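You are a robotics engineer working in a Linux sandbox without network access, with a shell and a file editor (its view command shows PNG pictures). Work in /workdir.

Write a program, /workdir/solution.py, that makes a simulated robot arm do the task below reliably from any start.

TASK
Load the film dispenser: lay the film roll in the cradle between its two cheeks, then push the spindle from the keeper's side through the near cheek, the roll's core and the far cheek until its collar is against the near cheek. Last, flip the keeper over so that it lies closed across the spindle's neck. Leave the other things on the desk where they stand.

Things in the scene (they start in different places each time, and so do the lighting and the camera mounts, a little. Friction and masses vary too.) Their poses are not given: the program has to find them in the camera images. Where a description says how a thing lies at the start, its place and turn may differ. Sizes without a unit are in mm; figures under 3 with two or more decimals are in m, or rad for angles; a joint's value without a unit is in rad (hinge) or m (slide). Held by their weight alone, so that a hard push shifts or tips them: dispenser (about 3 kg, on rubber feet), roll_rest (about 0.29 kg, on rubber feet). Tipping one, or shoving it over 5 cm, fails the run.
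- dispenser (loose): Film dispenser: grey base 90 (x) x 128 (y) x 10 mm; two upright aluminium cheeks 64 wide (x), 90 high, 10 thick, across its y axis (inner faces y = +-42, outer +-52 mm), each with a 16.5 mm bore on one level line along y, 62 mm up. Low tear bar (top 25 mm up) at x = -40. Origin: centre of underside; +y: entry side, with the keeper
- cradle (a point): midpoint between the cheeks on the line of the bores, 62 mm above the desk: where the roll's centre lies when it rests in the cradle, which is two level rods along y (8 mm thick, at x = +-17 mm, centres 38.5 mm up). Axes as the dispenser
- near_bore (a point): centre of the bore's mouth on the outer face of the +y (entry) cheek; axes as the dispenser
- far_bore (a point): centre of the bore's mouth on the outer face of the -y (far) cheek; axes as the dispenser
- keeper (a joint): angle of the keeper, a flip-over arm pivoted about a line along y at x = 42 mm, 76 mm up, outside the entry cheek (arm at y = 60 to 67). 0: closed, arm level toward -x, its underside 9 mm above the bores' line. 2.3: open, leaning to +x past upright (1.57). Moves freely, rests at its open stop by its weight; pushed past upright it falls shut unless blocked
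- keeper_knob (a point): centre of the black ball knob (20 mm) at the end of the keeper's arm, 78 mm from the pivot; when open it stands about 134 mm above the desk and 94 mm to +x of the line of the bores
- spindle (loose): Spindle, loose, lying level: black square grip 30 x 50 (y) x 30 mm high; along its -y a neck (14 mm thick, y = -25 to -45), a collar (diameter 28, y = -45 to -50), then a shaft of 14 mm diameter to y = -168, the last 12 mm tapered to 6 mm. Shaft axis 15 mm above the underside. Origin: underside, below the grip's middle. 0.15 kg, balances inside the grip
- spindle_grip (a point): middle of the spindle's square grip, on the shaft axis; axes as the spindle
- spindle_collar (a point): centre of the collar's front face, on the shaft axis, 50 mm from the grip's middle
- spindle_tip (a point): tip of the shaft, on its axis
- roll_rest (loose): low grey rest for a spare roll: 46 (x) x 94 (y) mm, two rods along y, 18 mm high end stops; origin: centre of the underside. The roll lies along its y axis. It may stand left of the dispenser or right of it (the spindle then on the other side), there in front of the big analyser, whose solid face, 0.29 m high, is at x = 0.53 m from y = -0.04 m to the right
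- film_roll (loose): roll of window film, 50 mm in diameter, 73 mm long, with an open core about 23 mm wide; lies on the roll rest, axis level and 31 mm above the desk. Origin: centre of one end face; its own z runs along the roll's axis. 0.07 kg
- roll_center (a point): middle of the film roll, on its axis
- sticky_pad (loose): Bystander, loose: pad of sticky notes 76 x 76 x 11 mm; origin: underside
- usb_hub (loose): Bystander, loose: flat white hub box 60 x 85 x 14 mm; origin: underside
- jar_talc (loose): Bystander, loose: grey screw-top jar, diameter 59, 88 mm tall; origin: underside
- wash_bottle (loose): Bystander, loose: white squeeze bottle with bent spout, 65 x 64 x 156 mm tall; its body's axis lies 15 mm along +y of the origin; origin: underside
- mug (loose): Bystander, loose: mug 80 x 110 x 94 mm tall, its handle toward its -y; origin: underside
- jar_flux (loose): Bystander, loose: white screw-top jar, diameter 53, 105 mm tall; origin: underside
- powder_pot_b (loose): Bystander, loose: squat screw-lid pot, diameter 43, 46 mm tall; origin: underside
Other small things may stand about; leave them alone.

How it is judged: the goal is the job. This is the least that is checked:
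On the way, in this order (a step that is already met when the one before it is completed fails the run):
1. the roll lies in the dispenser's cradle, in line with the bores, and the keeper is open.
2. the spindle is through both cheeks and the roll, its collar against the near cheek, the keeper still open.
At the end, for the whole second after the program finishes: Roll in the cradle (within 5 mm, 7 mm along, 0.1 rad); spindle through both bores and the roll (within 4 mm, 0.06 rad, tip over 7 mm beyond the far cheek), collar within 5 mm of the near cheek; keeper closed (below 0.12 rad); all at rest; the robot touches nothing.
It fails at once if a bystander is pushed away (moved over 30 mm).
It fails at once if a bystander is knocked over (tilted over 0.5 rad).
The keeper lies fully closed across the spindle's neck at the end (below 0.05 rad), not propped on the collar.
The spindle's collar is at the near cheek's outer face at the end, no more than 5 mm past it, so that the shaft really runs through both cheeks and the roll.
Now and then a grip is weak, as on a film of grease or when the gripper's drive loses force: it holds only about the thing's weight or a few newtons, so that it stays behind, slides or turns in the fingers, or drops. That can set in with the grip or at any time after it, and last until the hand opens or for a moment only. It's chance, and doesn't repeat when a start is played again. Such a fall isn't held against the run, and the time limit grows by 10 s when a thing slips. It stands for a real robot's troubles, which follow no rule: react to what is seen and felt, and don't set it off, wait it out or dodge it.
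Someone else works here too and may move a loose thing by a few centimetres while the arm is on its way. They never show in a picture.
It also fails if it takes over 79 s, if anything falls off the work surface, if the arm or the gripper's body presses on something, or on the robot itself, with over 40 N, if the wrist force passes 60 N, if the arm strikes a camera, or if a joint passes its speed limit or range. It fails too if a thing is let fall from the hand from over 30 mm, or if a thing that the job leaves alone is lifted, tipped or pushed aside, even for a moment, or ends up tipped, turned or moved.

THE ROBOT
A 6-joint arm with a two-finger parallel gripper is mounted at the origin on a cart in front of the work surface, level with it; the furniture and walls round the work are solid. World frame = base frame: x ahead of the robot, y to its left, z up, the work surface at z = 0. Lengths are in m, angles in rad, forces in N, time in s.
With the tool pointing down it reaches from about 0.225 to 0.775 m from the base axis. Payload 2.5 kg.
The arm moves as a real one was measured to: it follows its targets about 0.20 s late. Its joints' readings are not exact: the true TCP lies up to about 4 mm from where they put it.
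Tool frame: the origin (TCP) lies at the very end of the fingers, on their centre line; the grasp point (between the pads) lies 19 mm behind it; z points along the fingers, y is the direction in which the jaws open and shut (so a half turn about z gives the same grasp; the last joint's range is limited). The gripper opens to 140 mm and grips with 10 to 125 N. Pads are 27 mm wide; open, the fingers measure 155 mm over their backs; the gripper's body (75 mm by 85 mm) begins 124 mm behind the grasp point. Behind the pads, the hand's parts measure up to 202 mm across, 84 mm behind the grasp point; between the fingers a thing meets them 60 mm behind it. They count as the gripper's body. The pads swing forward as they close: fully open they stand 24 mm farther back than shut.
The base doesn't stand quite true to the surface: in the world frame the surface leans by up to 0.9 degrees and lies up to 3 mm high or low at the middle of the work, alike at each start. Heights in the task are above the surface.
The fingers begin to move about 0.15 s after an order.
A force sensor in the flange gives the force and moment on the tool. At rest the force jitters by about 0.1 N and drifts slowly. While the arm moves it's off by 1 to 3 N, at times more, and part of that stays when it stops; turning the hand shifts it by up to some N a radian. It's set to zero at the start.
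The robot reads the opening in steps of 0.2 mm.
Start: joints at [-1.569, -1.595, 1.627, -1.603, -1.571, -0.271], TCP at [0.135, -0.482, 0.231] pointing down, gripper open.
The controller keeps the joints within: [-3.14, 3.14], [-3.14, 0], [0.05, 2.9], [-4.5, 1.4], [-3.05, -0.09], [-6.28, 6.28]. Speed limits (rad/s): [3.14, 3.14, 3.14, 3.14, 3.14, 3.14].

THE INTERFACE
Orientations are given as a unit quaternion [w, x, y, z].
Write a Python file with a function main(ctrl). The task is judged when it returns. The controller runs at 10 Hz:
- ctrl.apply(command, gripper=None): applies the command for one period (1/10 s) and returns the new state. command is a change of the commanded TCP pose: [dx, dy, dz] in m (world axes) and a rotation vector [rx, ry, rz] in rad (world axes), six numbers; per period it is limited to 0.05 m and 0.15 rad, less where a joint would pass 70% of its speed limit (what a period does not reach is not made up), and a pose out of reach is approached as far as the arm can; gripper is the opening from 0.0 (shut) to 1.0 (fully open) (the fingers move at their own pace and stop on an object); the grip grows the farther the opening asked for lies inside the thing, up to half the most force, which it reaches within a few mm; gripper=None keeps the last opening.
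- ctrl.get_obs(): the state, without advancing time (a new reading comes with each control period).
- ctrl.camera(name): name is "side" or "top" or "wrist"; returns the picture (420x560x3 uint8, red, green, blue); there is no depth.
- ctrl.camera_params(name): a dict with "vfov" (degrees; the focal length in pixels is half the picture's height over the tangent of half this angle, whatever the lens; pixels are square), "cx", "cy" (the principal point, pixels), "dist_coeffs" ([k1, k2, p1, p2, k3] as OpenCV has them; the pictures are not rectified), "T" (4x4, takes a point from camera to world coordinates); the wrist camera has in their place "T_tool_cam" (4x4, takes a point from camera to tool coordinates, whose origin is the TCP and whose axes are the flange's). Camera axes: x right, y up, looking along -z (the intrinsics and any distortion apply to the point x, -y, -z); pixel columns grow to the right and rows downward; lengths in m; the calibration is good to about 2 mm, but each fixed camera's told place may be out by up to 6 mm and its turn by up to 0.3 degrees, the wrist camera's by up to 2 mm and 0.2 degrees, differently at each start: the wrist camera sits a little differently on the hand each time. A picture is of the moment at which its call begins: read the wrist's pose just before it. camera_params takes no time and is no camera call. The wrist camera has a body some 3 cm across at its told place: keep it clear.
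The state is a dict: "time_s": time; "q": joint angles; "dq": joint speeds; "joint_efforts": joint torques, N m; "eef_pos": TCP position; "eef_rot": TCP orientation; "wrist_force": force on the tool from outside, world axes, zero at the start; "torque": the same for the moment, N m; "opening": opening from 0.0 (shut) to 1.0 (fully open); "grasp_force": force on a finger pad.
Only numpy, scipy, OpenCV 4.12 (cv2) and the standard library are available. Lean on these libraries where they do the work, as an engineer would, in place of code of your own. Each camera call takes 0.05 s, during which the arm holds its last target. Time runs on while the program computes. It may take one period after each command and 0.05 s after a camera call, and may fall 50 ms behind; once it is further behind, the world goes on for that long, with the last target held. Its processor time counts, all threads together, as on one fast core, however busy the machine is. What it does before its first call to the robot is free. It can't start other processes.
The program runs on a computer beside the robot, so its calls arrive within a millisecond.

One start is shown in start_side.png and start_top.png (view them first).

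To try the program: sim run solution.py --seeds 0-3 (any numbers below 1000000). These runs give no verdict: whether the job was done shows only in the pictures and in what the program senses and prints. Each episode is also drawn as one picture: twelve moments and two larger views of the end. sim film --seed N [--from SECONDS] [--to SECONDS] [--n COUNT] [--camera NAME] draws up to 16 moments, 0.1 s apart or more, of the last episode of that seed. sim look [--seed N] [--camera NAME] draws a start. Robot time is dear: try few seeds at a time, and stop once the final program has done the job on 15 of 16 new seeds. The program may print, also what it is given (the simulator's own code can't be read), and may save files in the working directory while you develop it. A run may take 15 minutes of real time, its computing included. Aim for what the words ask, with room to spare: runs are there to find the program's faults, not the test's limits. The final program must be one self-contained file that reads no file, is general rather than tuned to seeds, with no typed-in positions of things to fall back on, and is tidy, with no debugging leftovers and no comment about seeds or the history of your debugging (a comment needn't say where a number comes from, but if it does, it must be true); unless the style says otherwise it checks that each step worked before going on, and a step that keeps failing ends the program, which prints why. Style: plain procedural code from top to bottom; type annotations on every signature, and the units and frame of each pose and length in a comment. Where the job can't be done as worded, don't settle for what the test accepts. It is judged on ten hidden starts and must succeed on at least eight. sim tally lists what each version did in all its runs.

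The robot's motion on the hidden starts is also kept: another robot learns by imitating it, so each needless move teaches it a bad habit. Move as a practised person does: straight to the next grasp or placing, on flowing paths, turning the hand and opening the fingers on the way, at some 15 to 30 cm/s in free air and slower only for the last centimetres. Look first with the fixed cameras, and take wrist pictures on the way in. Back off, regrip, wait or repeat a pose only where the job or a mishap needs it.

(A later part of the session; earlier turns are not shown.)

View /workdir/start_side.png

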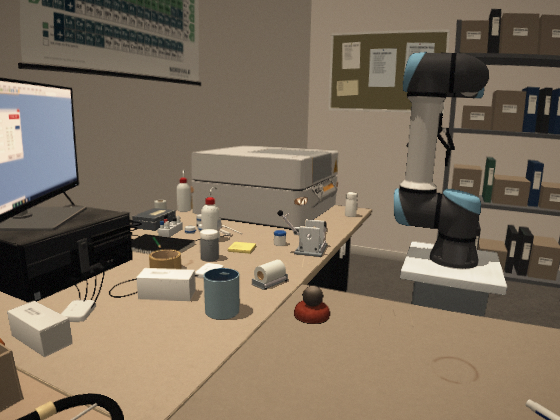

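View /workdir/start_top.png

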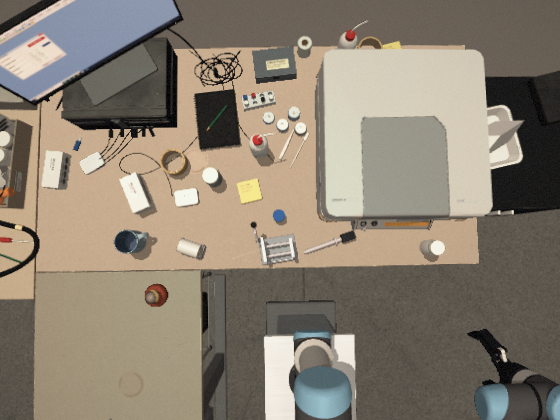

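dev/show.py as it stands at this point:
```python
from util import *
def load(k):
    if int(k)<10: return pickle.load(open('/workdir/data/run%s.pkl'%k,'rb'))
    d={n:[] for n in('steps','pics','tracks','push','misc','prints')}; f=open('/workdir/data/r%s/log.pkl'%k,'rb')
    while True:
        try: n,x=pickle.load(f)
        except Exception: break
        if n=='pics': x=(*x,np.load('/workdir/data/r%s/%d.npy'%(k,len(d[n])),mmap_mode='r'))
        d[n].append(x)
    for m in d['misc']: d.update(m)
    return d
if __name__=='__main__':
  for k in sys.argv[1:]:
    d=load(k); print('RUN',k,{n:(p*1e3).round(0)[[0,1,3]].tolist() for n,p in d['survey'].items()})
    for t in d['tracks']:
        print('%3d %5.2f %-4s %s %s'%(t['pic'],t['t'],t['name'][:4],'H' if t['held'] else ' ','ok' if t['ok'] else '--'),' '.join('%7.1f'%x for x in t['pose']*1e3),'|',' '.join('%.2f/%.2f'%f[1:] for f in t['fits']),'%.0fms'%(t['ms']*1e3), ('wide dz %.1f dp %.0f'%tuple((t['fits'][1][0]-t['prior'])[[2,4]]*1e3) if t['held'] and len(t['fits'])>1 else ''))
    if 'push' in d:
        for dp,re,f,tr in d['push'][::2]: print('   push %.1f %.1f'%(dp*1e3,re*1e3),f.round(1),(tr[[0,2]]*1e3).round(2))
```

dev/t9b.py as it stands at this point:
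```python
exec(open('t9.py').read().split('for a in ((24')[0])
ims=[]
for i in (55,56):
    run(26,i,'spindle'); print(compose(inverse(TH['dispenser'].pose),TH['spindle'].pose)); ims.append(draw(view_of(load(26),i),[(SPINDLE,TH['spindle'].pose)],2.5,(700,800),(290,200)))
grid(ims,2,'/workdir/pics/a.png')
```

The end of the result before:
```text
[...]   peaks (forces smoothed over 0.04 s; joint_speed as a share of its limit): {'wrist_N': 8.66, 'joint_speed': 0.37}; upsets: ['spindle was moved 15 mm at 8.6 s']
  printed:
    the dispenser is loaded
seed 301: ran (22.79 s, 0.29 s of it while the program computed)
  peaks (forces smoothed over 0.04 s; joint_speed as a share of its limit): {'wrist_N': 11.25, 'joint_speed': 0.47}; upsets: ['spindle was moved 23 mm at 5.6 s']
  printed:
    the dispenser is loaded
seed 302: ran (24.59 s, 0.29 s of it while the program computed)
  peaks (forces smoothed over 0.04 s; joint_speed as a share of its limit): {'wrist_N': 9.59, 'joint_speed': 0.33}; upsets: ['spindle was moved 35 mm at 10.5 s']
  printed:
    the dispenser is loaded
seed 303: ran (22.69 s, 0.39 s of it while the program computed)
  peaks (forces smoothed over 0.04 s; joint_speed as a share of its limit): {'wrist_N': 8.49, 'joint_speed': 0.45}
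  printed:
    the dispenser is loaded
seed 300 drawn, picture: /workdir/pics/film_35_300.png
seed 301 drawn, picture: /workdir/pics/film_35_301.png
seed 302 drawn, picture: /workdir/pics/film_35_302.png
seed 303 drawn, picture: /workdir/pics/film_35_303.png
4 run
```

```bash
cd /workdir && cat > dev/ends.py <<'EOF'
import sys,cv2,numpy as np
ims=[]
for f in sys.argv[1:]:
    im=cv2.imread(f); x=im[675:].copy(); cv2.putText(x,f[-7:-4],(300,25),0,.8,(0,0,255),2); ims.append(cv2.resize(x,None,fx=.8,fy=.8,interpolation=cv2.INTER_AREA))
if len(ims)%2: ims.append(ims[0]*0)
cv2.imwrite('pics/a.png',np.vstack([np.hstack(ims[i:i+2]) for i in range(0,len(ims),2)]))
EOF
python3 dev/ends.py pics/film_35_*.png
```

View /workdir/pics/a.png

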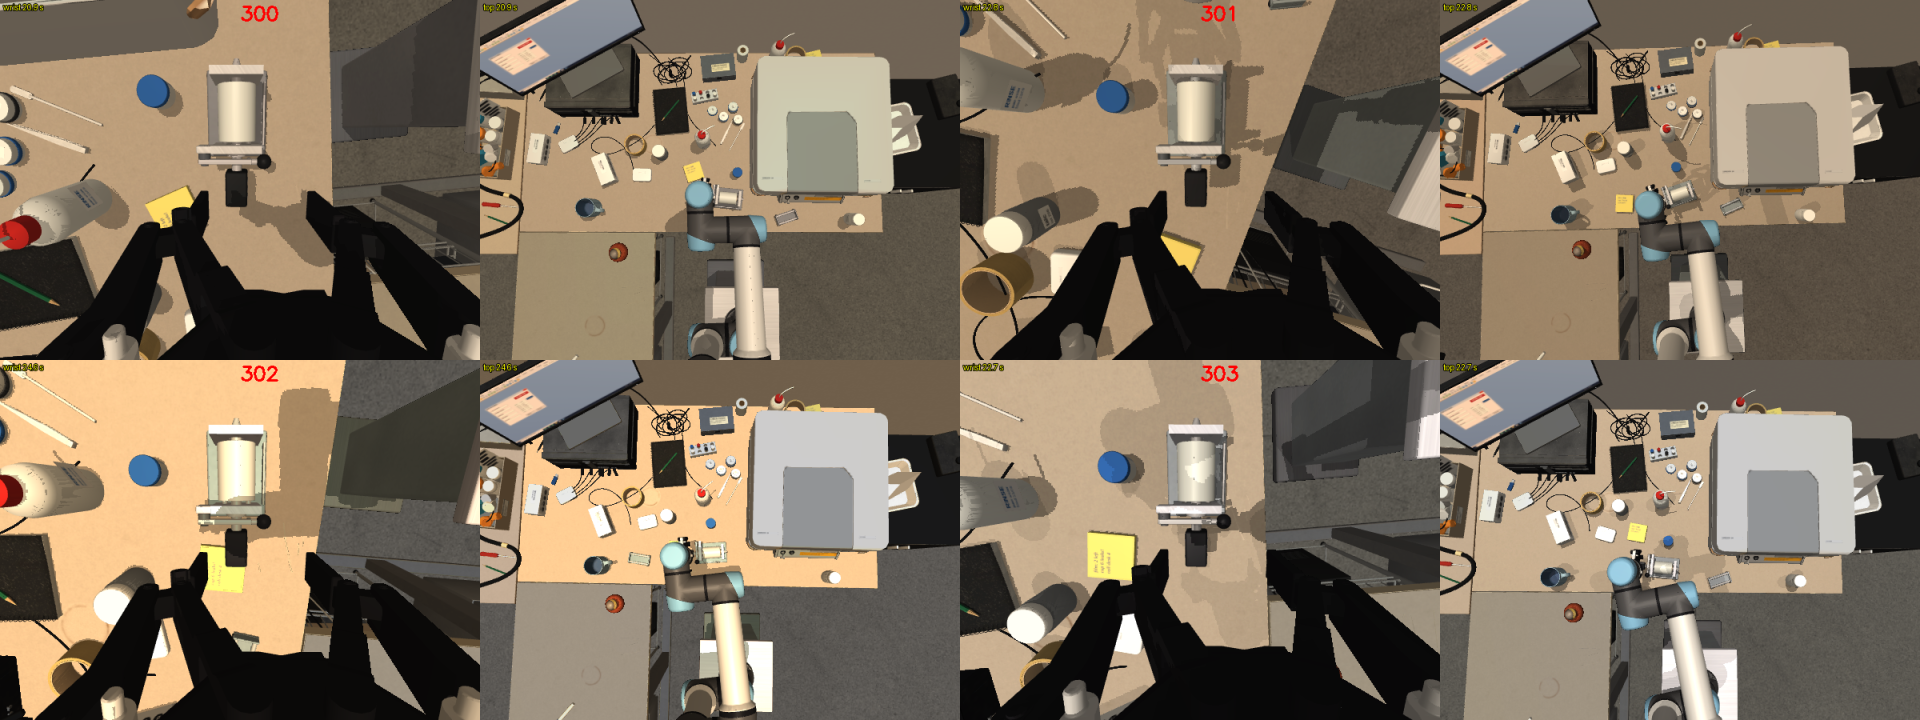

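```bash
cd /workdir && sim run solution.py --seeds 304-309; sim tally | tail -2
```

```text
seed 304: ran (28.04 s, 0.34 s of it while the program computed)
  peaks (forces smoothed over 0.04 s; joint_speed as a share of its limit): {'wrist_N': 7.03, 'joint_speed': 0.49}
  printed:
    the dispenser is loaded
seed 305: ran (21.3 s, 0.25 s of it while the program computed)
  peaks (forces smoothed over 0.04 s; joint_speed as a share of its limit): {'wrist_N': 9.56, 'joint_speed': 0.39}; upsets: ['spindle was moved 32 mm at 5.7 s']
  printed:
    the dispenser is loaded
seed 306: ran (21.08 s, 0.28 s of it while the program computed)
  peaks (forces smoothed over 0.04 s; joint_speed as a share of its limit): {'wrist_N': 8.31, 'joint_speed': 0.29}; upsets: ['spindle was moved 31 mm at 8.1 s']
  printed:
    the dispenser is loaded
seed 307: ran (28.25 s, 0.3 s of it while the program computed)
  peaks (forces smoothed over 0.04 s; joint_speed as a share of its limit): {'wrist_N': 10.19, 'joint_speed': 0.48}
  printed:
    the dispenser is loaded
seed 308: ran (23.4 s, 0.3 s of it while the program computed)
  peaks (forces smoothed over 0.04 s; joint_speed as a share of its limit): {'wrist_N': 8.92, 'joint_speed': 0.32}; upsets: ['spindle was moved 21 mm at 2.2 s']
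  printed:
    the dispenser is loaded
seed 309: ran (23.17 s, 0.28 s of it while the program computed)
  peaks (forces smoothed over 0.04 s; joint_speed as a share of its limit): {'wrist_N': 10.48, 'joint_speed': 0.36}
  printed:
    the dispenser is loaded
seed 304 drawn, picture: /workdir/pics/film_41_304.png
seed 305 drawn, picture: /workdir/pics/film_41_305.png
seed 306 drawn, picture: /workdir/pics/film_41_306.png
seed 307 drawn, picture: /workdir/pics/film_41_307.png
seed 308 drawn, picture: /workdir/pics/film_41_308.png
seed 309 drawn, picture: /workdir/pics/film_41_309.png
6 run
version 12, dev/rec.py: 4 runs, on seeds 8,21,203,205; peak wrist force 12 N, highest fall 83 mm, largest shift of a thing to be left alone 32 mm
version 13, solution.py as it stands: 10 runs, on seeds 300-309; peak wrist force 11 N, highest fall 2 mm, largest shift of a thing to be left alone 0 mm
```

```bash
cd /workdir && python3 dev/ends.py pics/film_41_*.png; cd dev; python3 - <<'EOF'
from show import *
ims=[]
for k in (28,29,30,31):
    d=load(k); a=np.array(d['pics'][0][2])[...,::-1]
    f={28:'28_203',29:'29_205',30:'31_8',31:'31_21'}[k]; b=cv2.resize(cv2.imread('/workdir/pics/film_%s.png'%f)[675:,600:],(560,420))
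    ims.append(cv2.resize(np.vstack([a[130:300,100:340],b[130:300,100:340]]),None,fx=2,fy=2))
cv2.imwrite('/workdir/pics/b.png',np.hstack(ims))
EOF
```

View /workdir/pics/a.png

View /workdir/pics/b.png

View /workdir/pics/film_41_307.png

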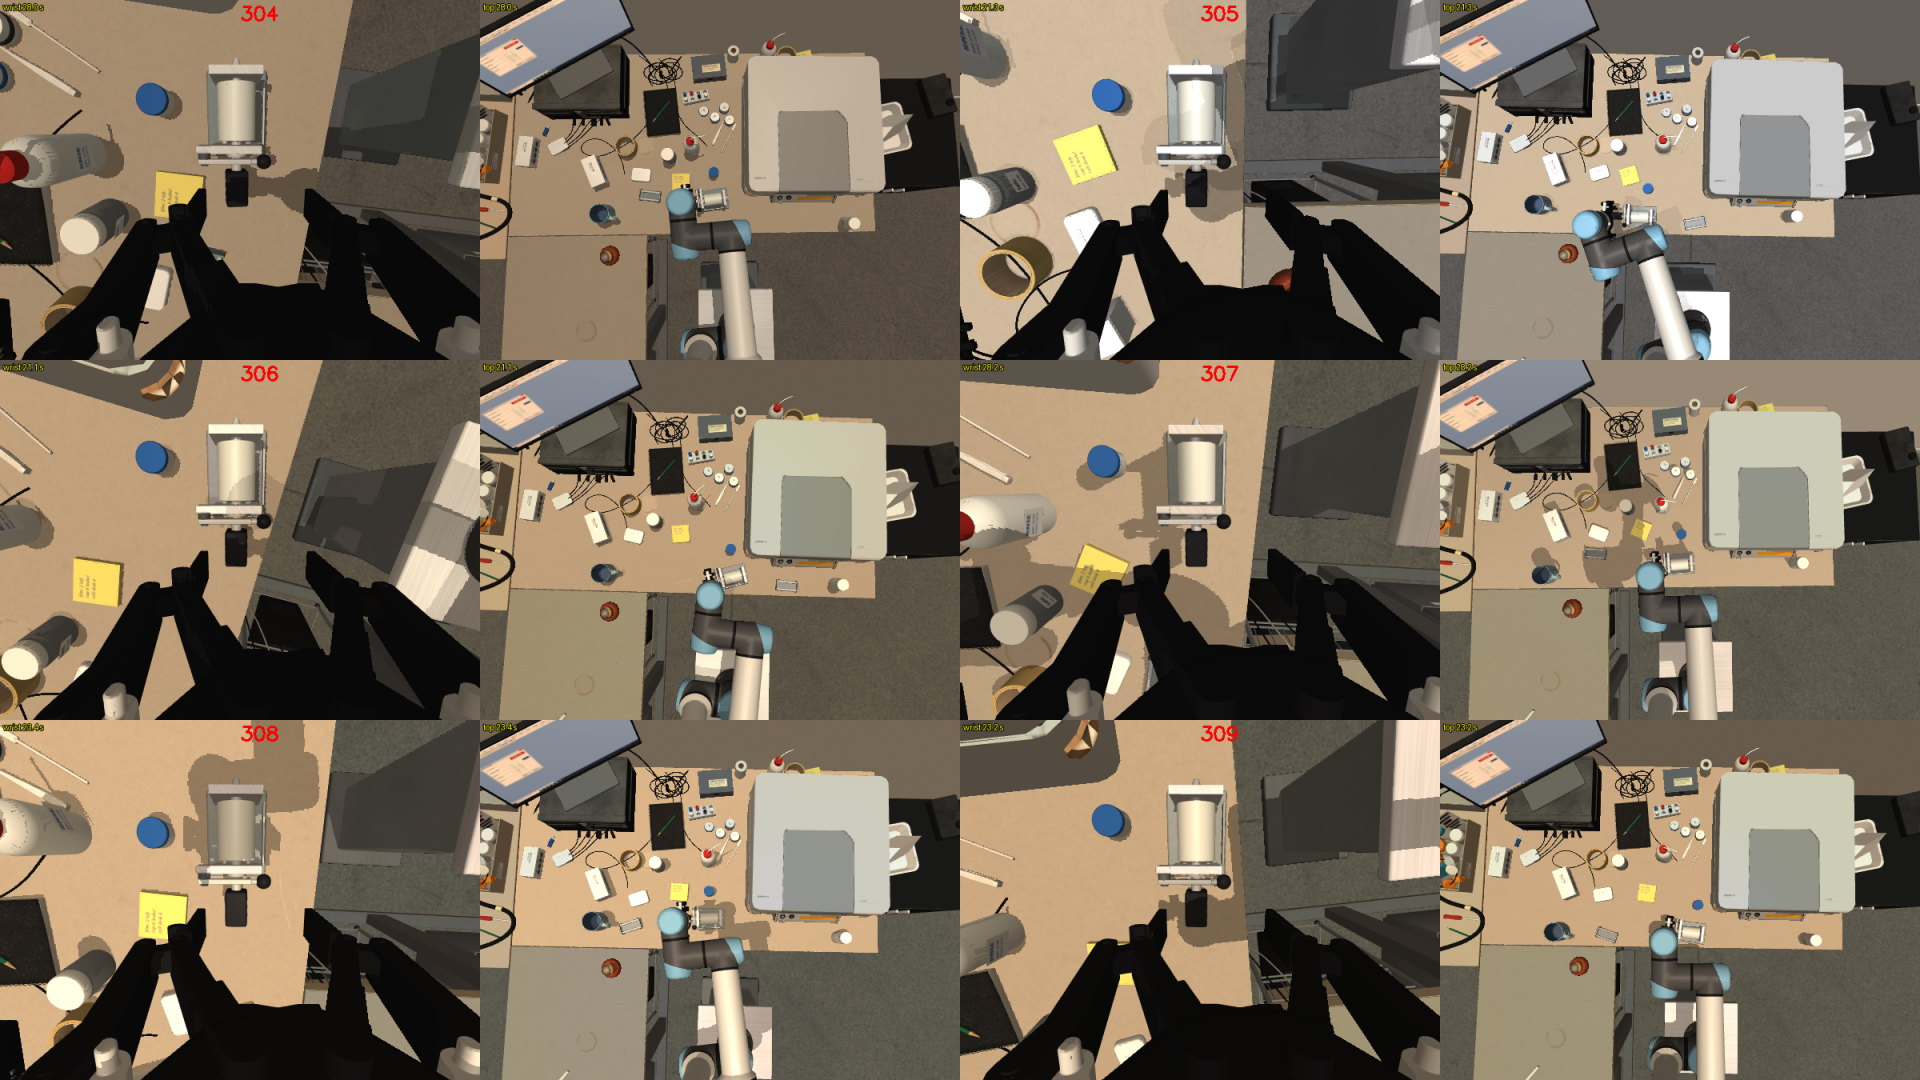

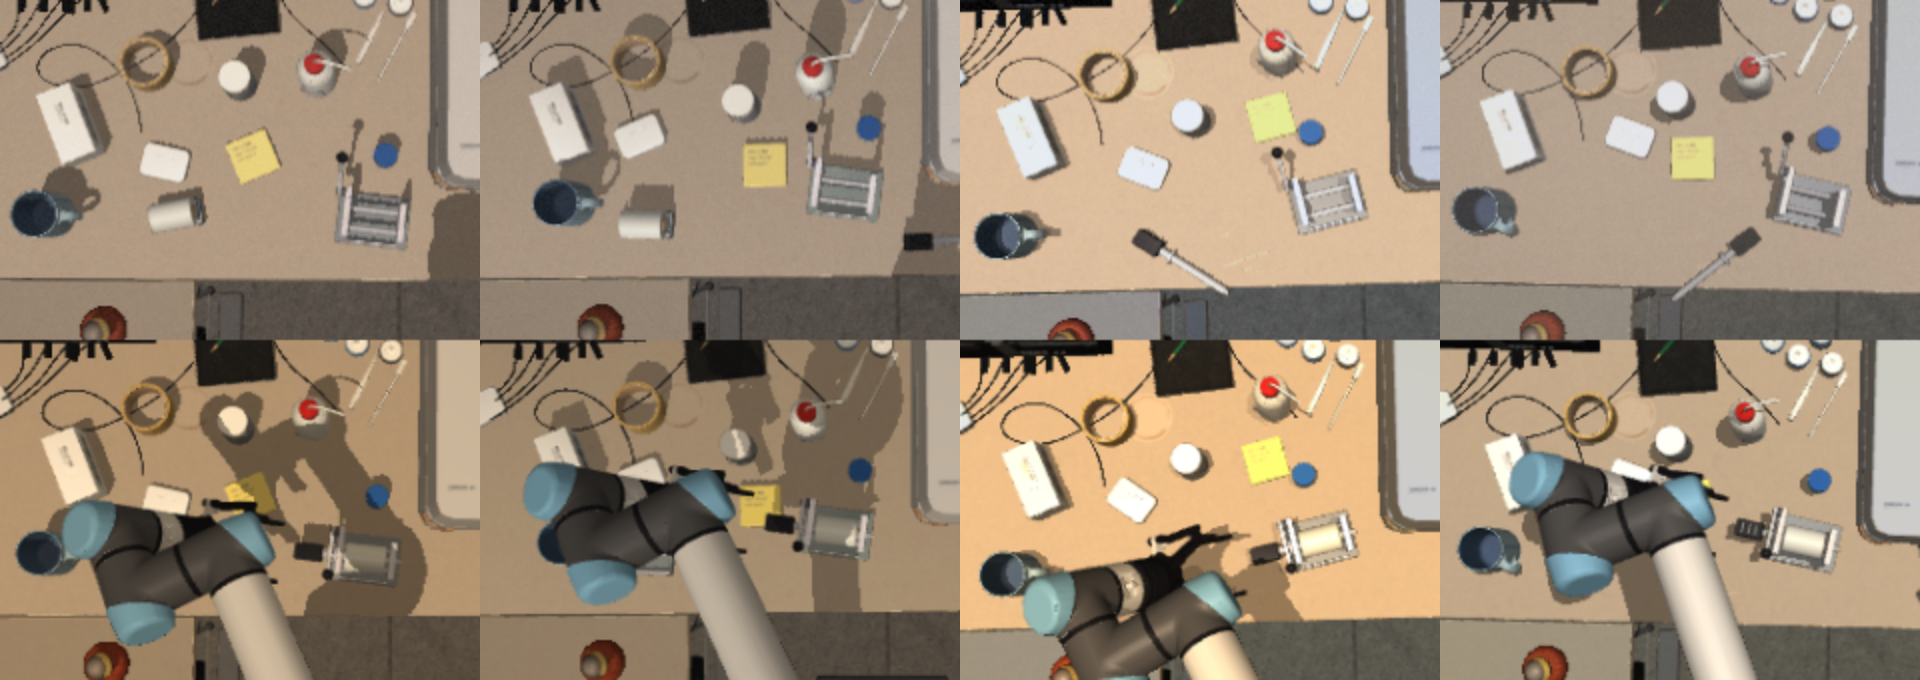

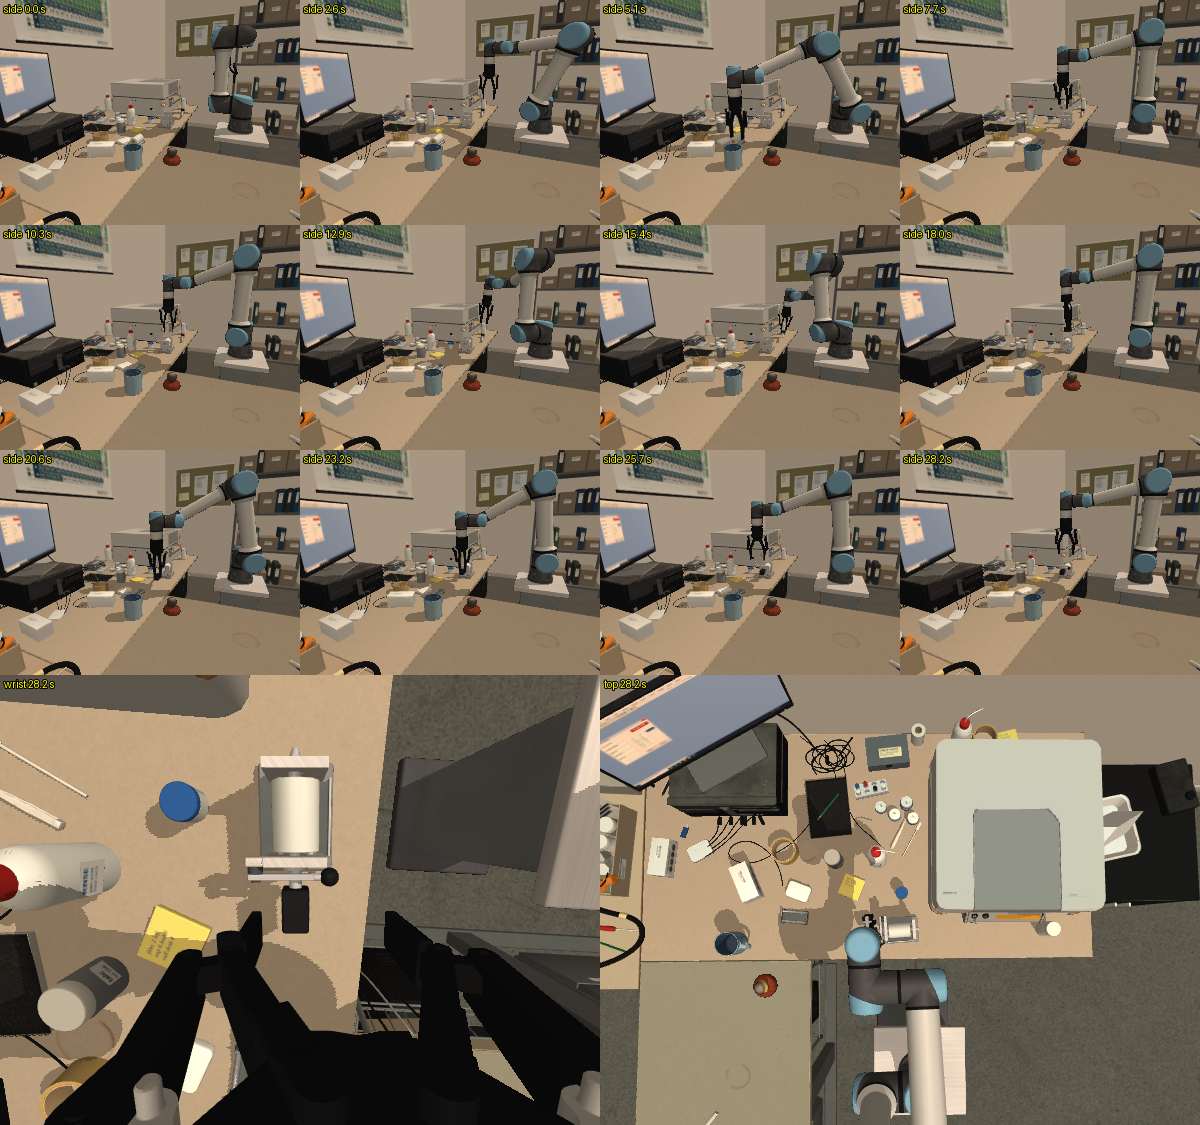

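```bash
cd /workdir && sim run solution.py --seeds 310-315; sim tally; python3 dev/ends.py pics/film_*_31[0-5].png
```

View /workdir/pics/a.png

```text
seed 310: ran (20.83 s, 0.38 s of it while the program computed)
  peaks (forces smoothed over 0.04 s; joint_speed as a share of its limit): {'wrist_N': 9.32, 'joint_speed': 0.4}
  printed:
    the dispenser is loaded
seed 311: ran (21.02 s, 0.22 s of it while the program computed)
  peaks (forces smoothed over 0.04 s; joint_speed as a share of its limit): {'wrist_N': 10.49, 'joint_speed': 0.31}
  printed:
    the dispenser is loaded
seed 312: ran (26.97 s, 0.22 s of it while the program computed)
  peaks (forces smoothed over 0.04 s; joint_speed as a share of its limit): {'wrist_N': 17.19, 'joint_speed': 0.33}; upsets: ['spindle was moved 31 mm at 11.7 s']
  printed:
    the dispenser is loaded
seed 313: ran (23.54 s, 0.29 s of it while the program computed)
  peaks (forces smoothed over 0.04 s; joint_speed as a share of its limit): {'wrist_N': 10.95, 'joint_speed': 0.33}; upsets: ['spindle was moved 16 mm at 1.8 s']
  printed:
    the dispenser is loaded
seed 314: ran (22.5 s, 0.35 s of it while the program computed)
  peaks (forces smoothed over 0.04 s; joint_speed as a share of its limit): {'wrist_N': 10.72, 'joint_speed': 0.41}; upsets: ['spindle was moved 18 mm at 6.0 s']
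  printed:
    the dispenser is loaded
seed 315: ran (27.79 s, 0.34 s of it while the program computed)
  peaks (forces smoothed over 0.04 s; joint_speed as a share of its limit): {'wrist_N': 7.99, 'joint_speed': 0.5}
  printed:
    the dispenser is loaded
seed 310 drawn, picture: /workdir/pics/film_47_310.png
seed 311 drawn, picture: /workdir/pics/film_47_311.png
seed 312 drawn, picture: /workdir/pics/film_47_312.png
seed 313 drawn, picture: /workdir/pics/film_47_313.png
seed 314 drawn, picture: /workdir/pics/film_47_314.png
seed 315 drawn, picture: /workdir/pics/film_47_315.png
6 run
versions 1-1: 1 runs
version 2, dev/p1.py: 1 runs, on seeds 0; peak wrist force 7 N, highest fall 130 mm, largest shift of a thing to be left alone 74 mm
version 3, dev/rec.py: 1 runs, on seeds 2; peak wrist force 27 N, highest fall 0 mm, largest shift of a thing to be left alone 0 mm
version 4, dev/rec.py: 2 runs, on seeds 2-3; peak wrist force 32 N, highest fall 1 mm, largest shift of a thing to be left alone 0 mm
version 5, dev/rec.py: 4 runs, on seeds 2-5; peak wrist force 62 N, highest fall 0 mm, largest shift of a thing to be left alone 0 mm
version 6, dev/rec.py: 2 runs, on seeds 4-5; peak wrist force 15 N, highest fall 1 mm, largest shift of a thing to be left alone 0 mm
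version 7, dev/rec.py: 4 runs, on seeds 0-1,7-8; peak wrist force 16 N, highest fall 1 mm, largest shift of a thing to be left alone 1 mm
version 8, dev/rec.py: 6 runs, on seeds 8,12,21,32-33,36; peak wrist force 13 N, highest fall 1 mm, largest shift of a thing to be left alone 1 mm
version 9, dev/rec.py: 2 runs, on seeds 200-201; peak wrist force 63 N, highest fall 107 mm, largest shift of a thing to be left alone 0 mm
version 10, dev/rec.py: 2 runs, on seeds 200,202; peak wrist force 26 N, highest fall 709 mm, largest shift of a thing to be left alone 0 mm
version 11, dev/rec.py: 2 runs, on seeds 203-204; peak wrist force 9 N, highest fall 21 mm, largest shift of a thing to be left alone 0 mm
version 12, dev/rec.py: 4 runs, on seeds 8,21,203,205; peak wrist force 12 N, highest fall 83 mm, largest shift of a thing to be left alone 32 mm
version 13, solution.py as it stands: 16 runs, on seeds 300-315; peak wrist force 17 N, highest fall 2 mm, largest shift of a thing to be left alone 1 mm
```

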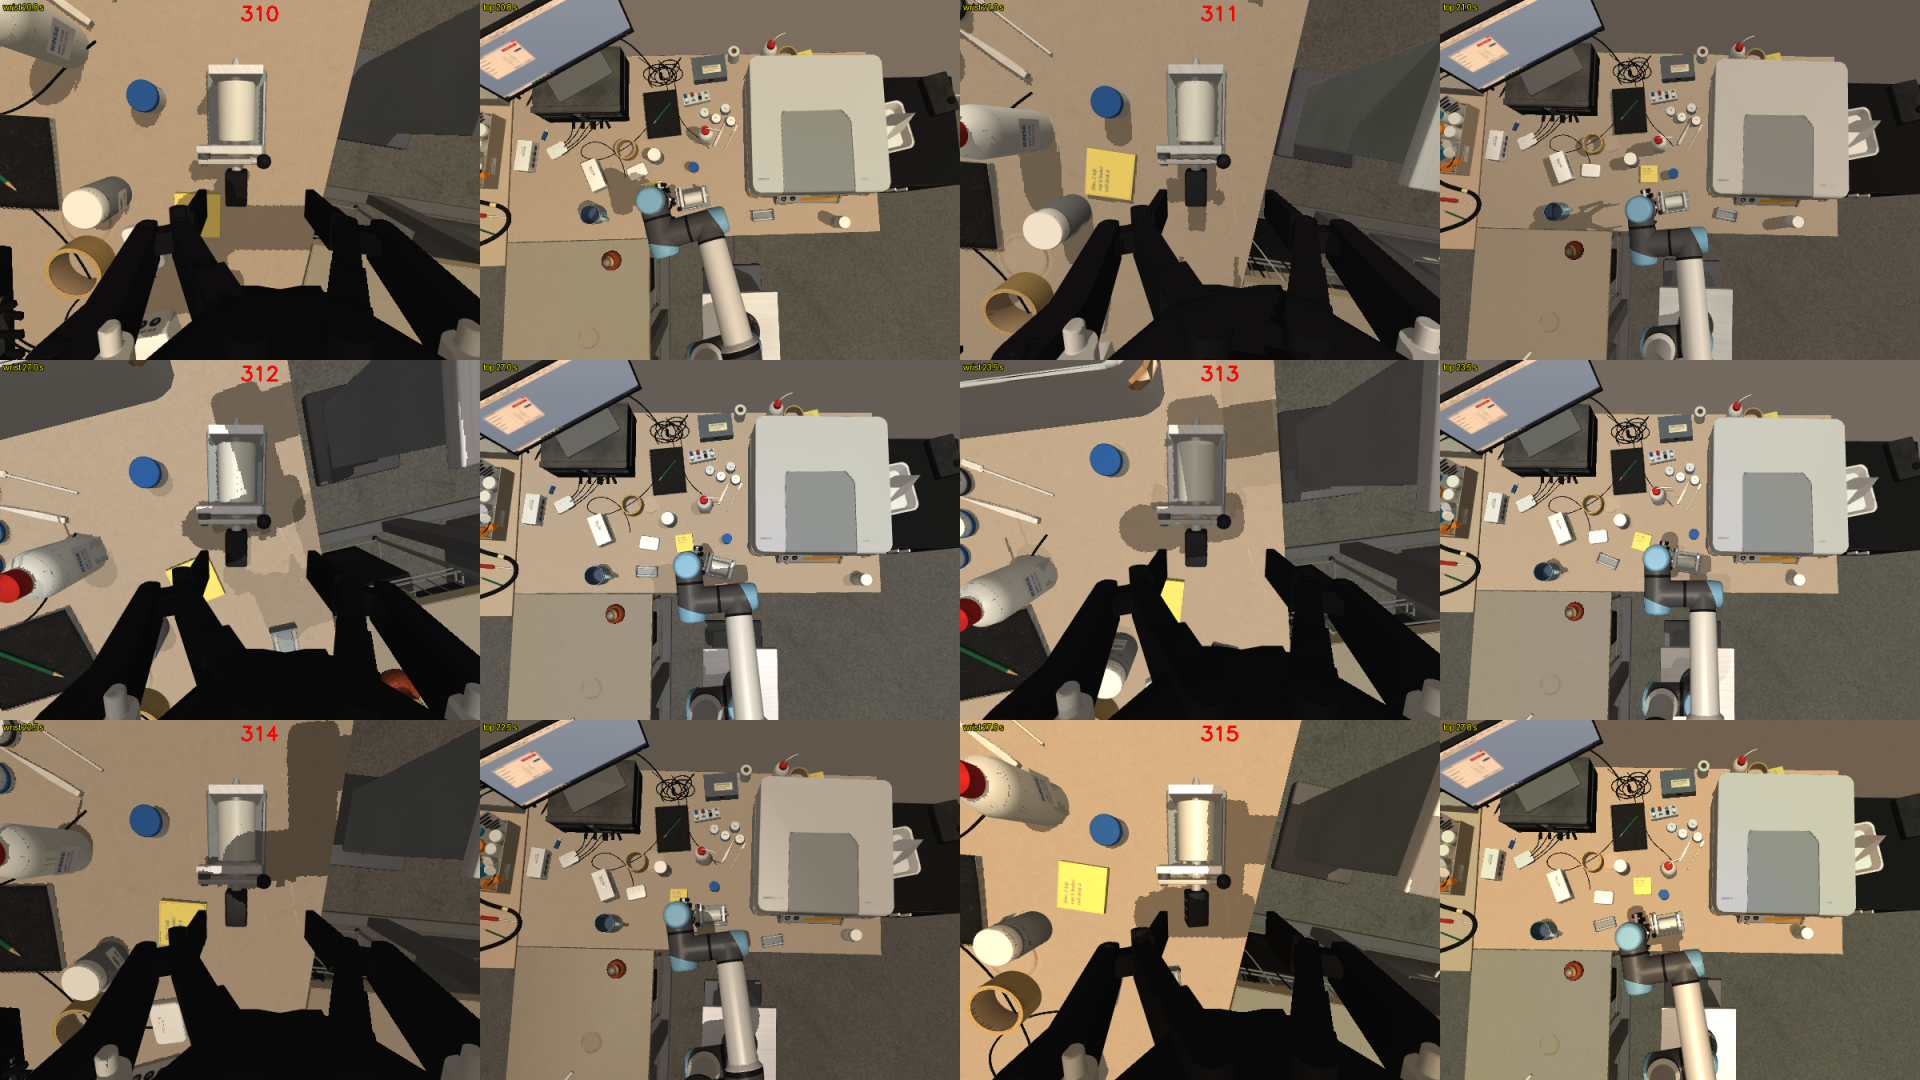

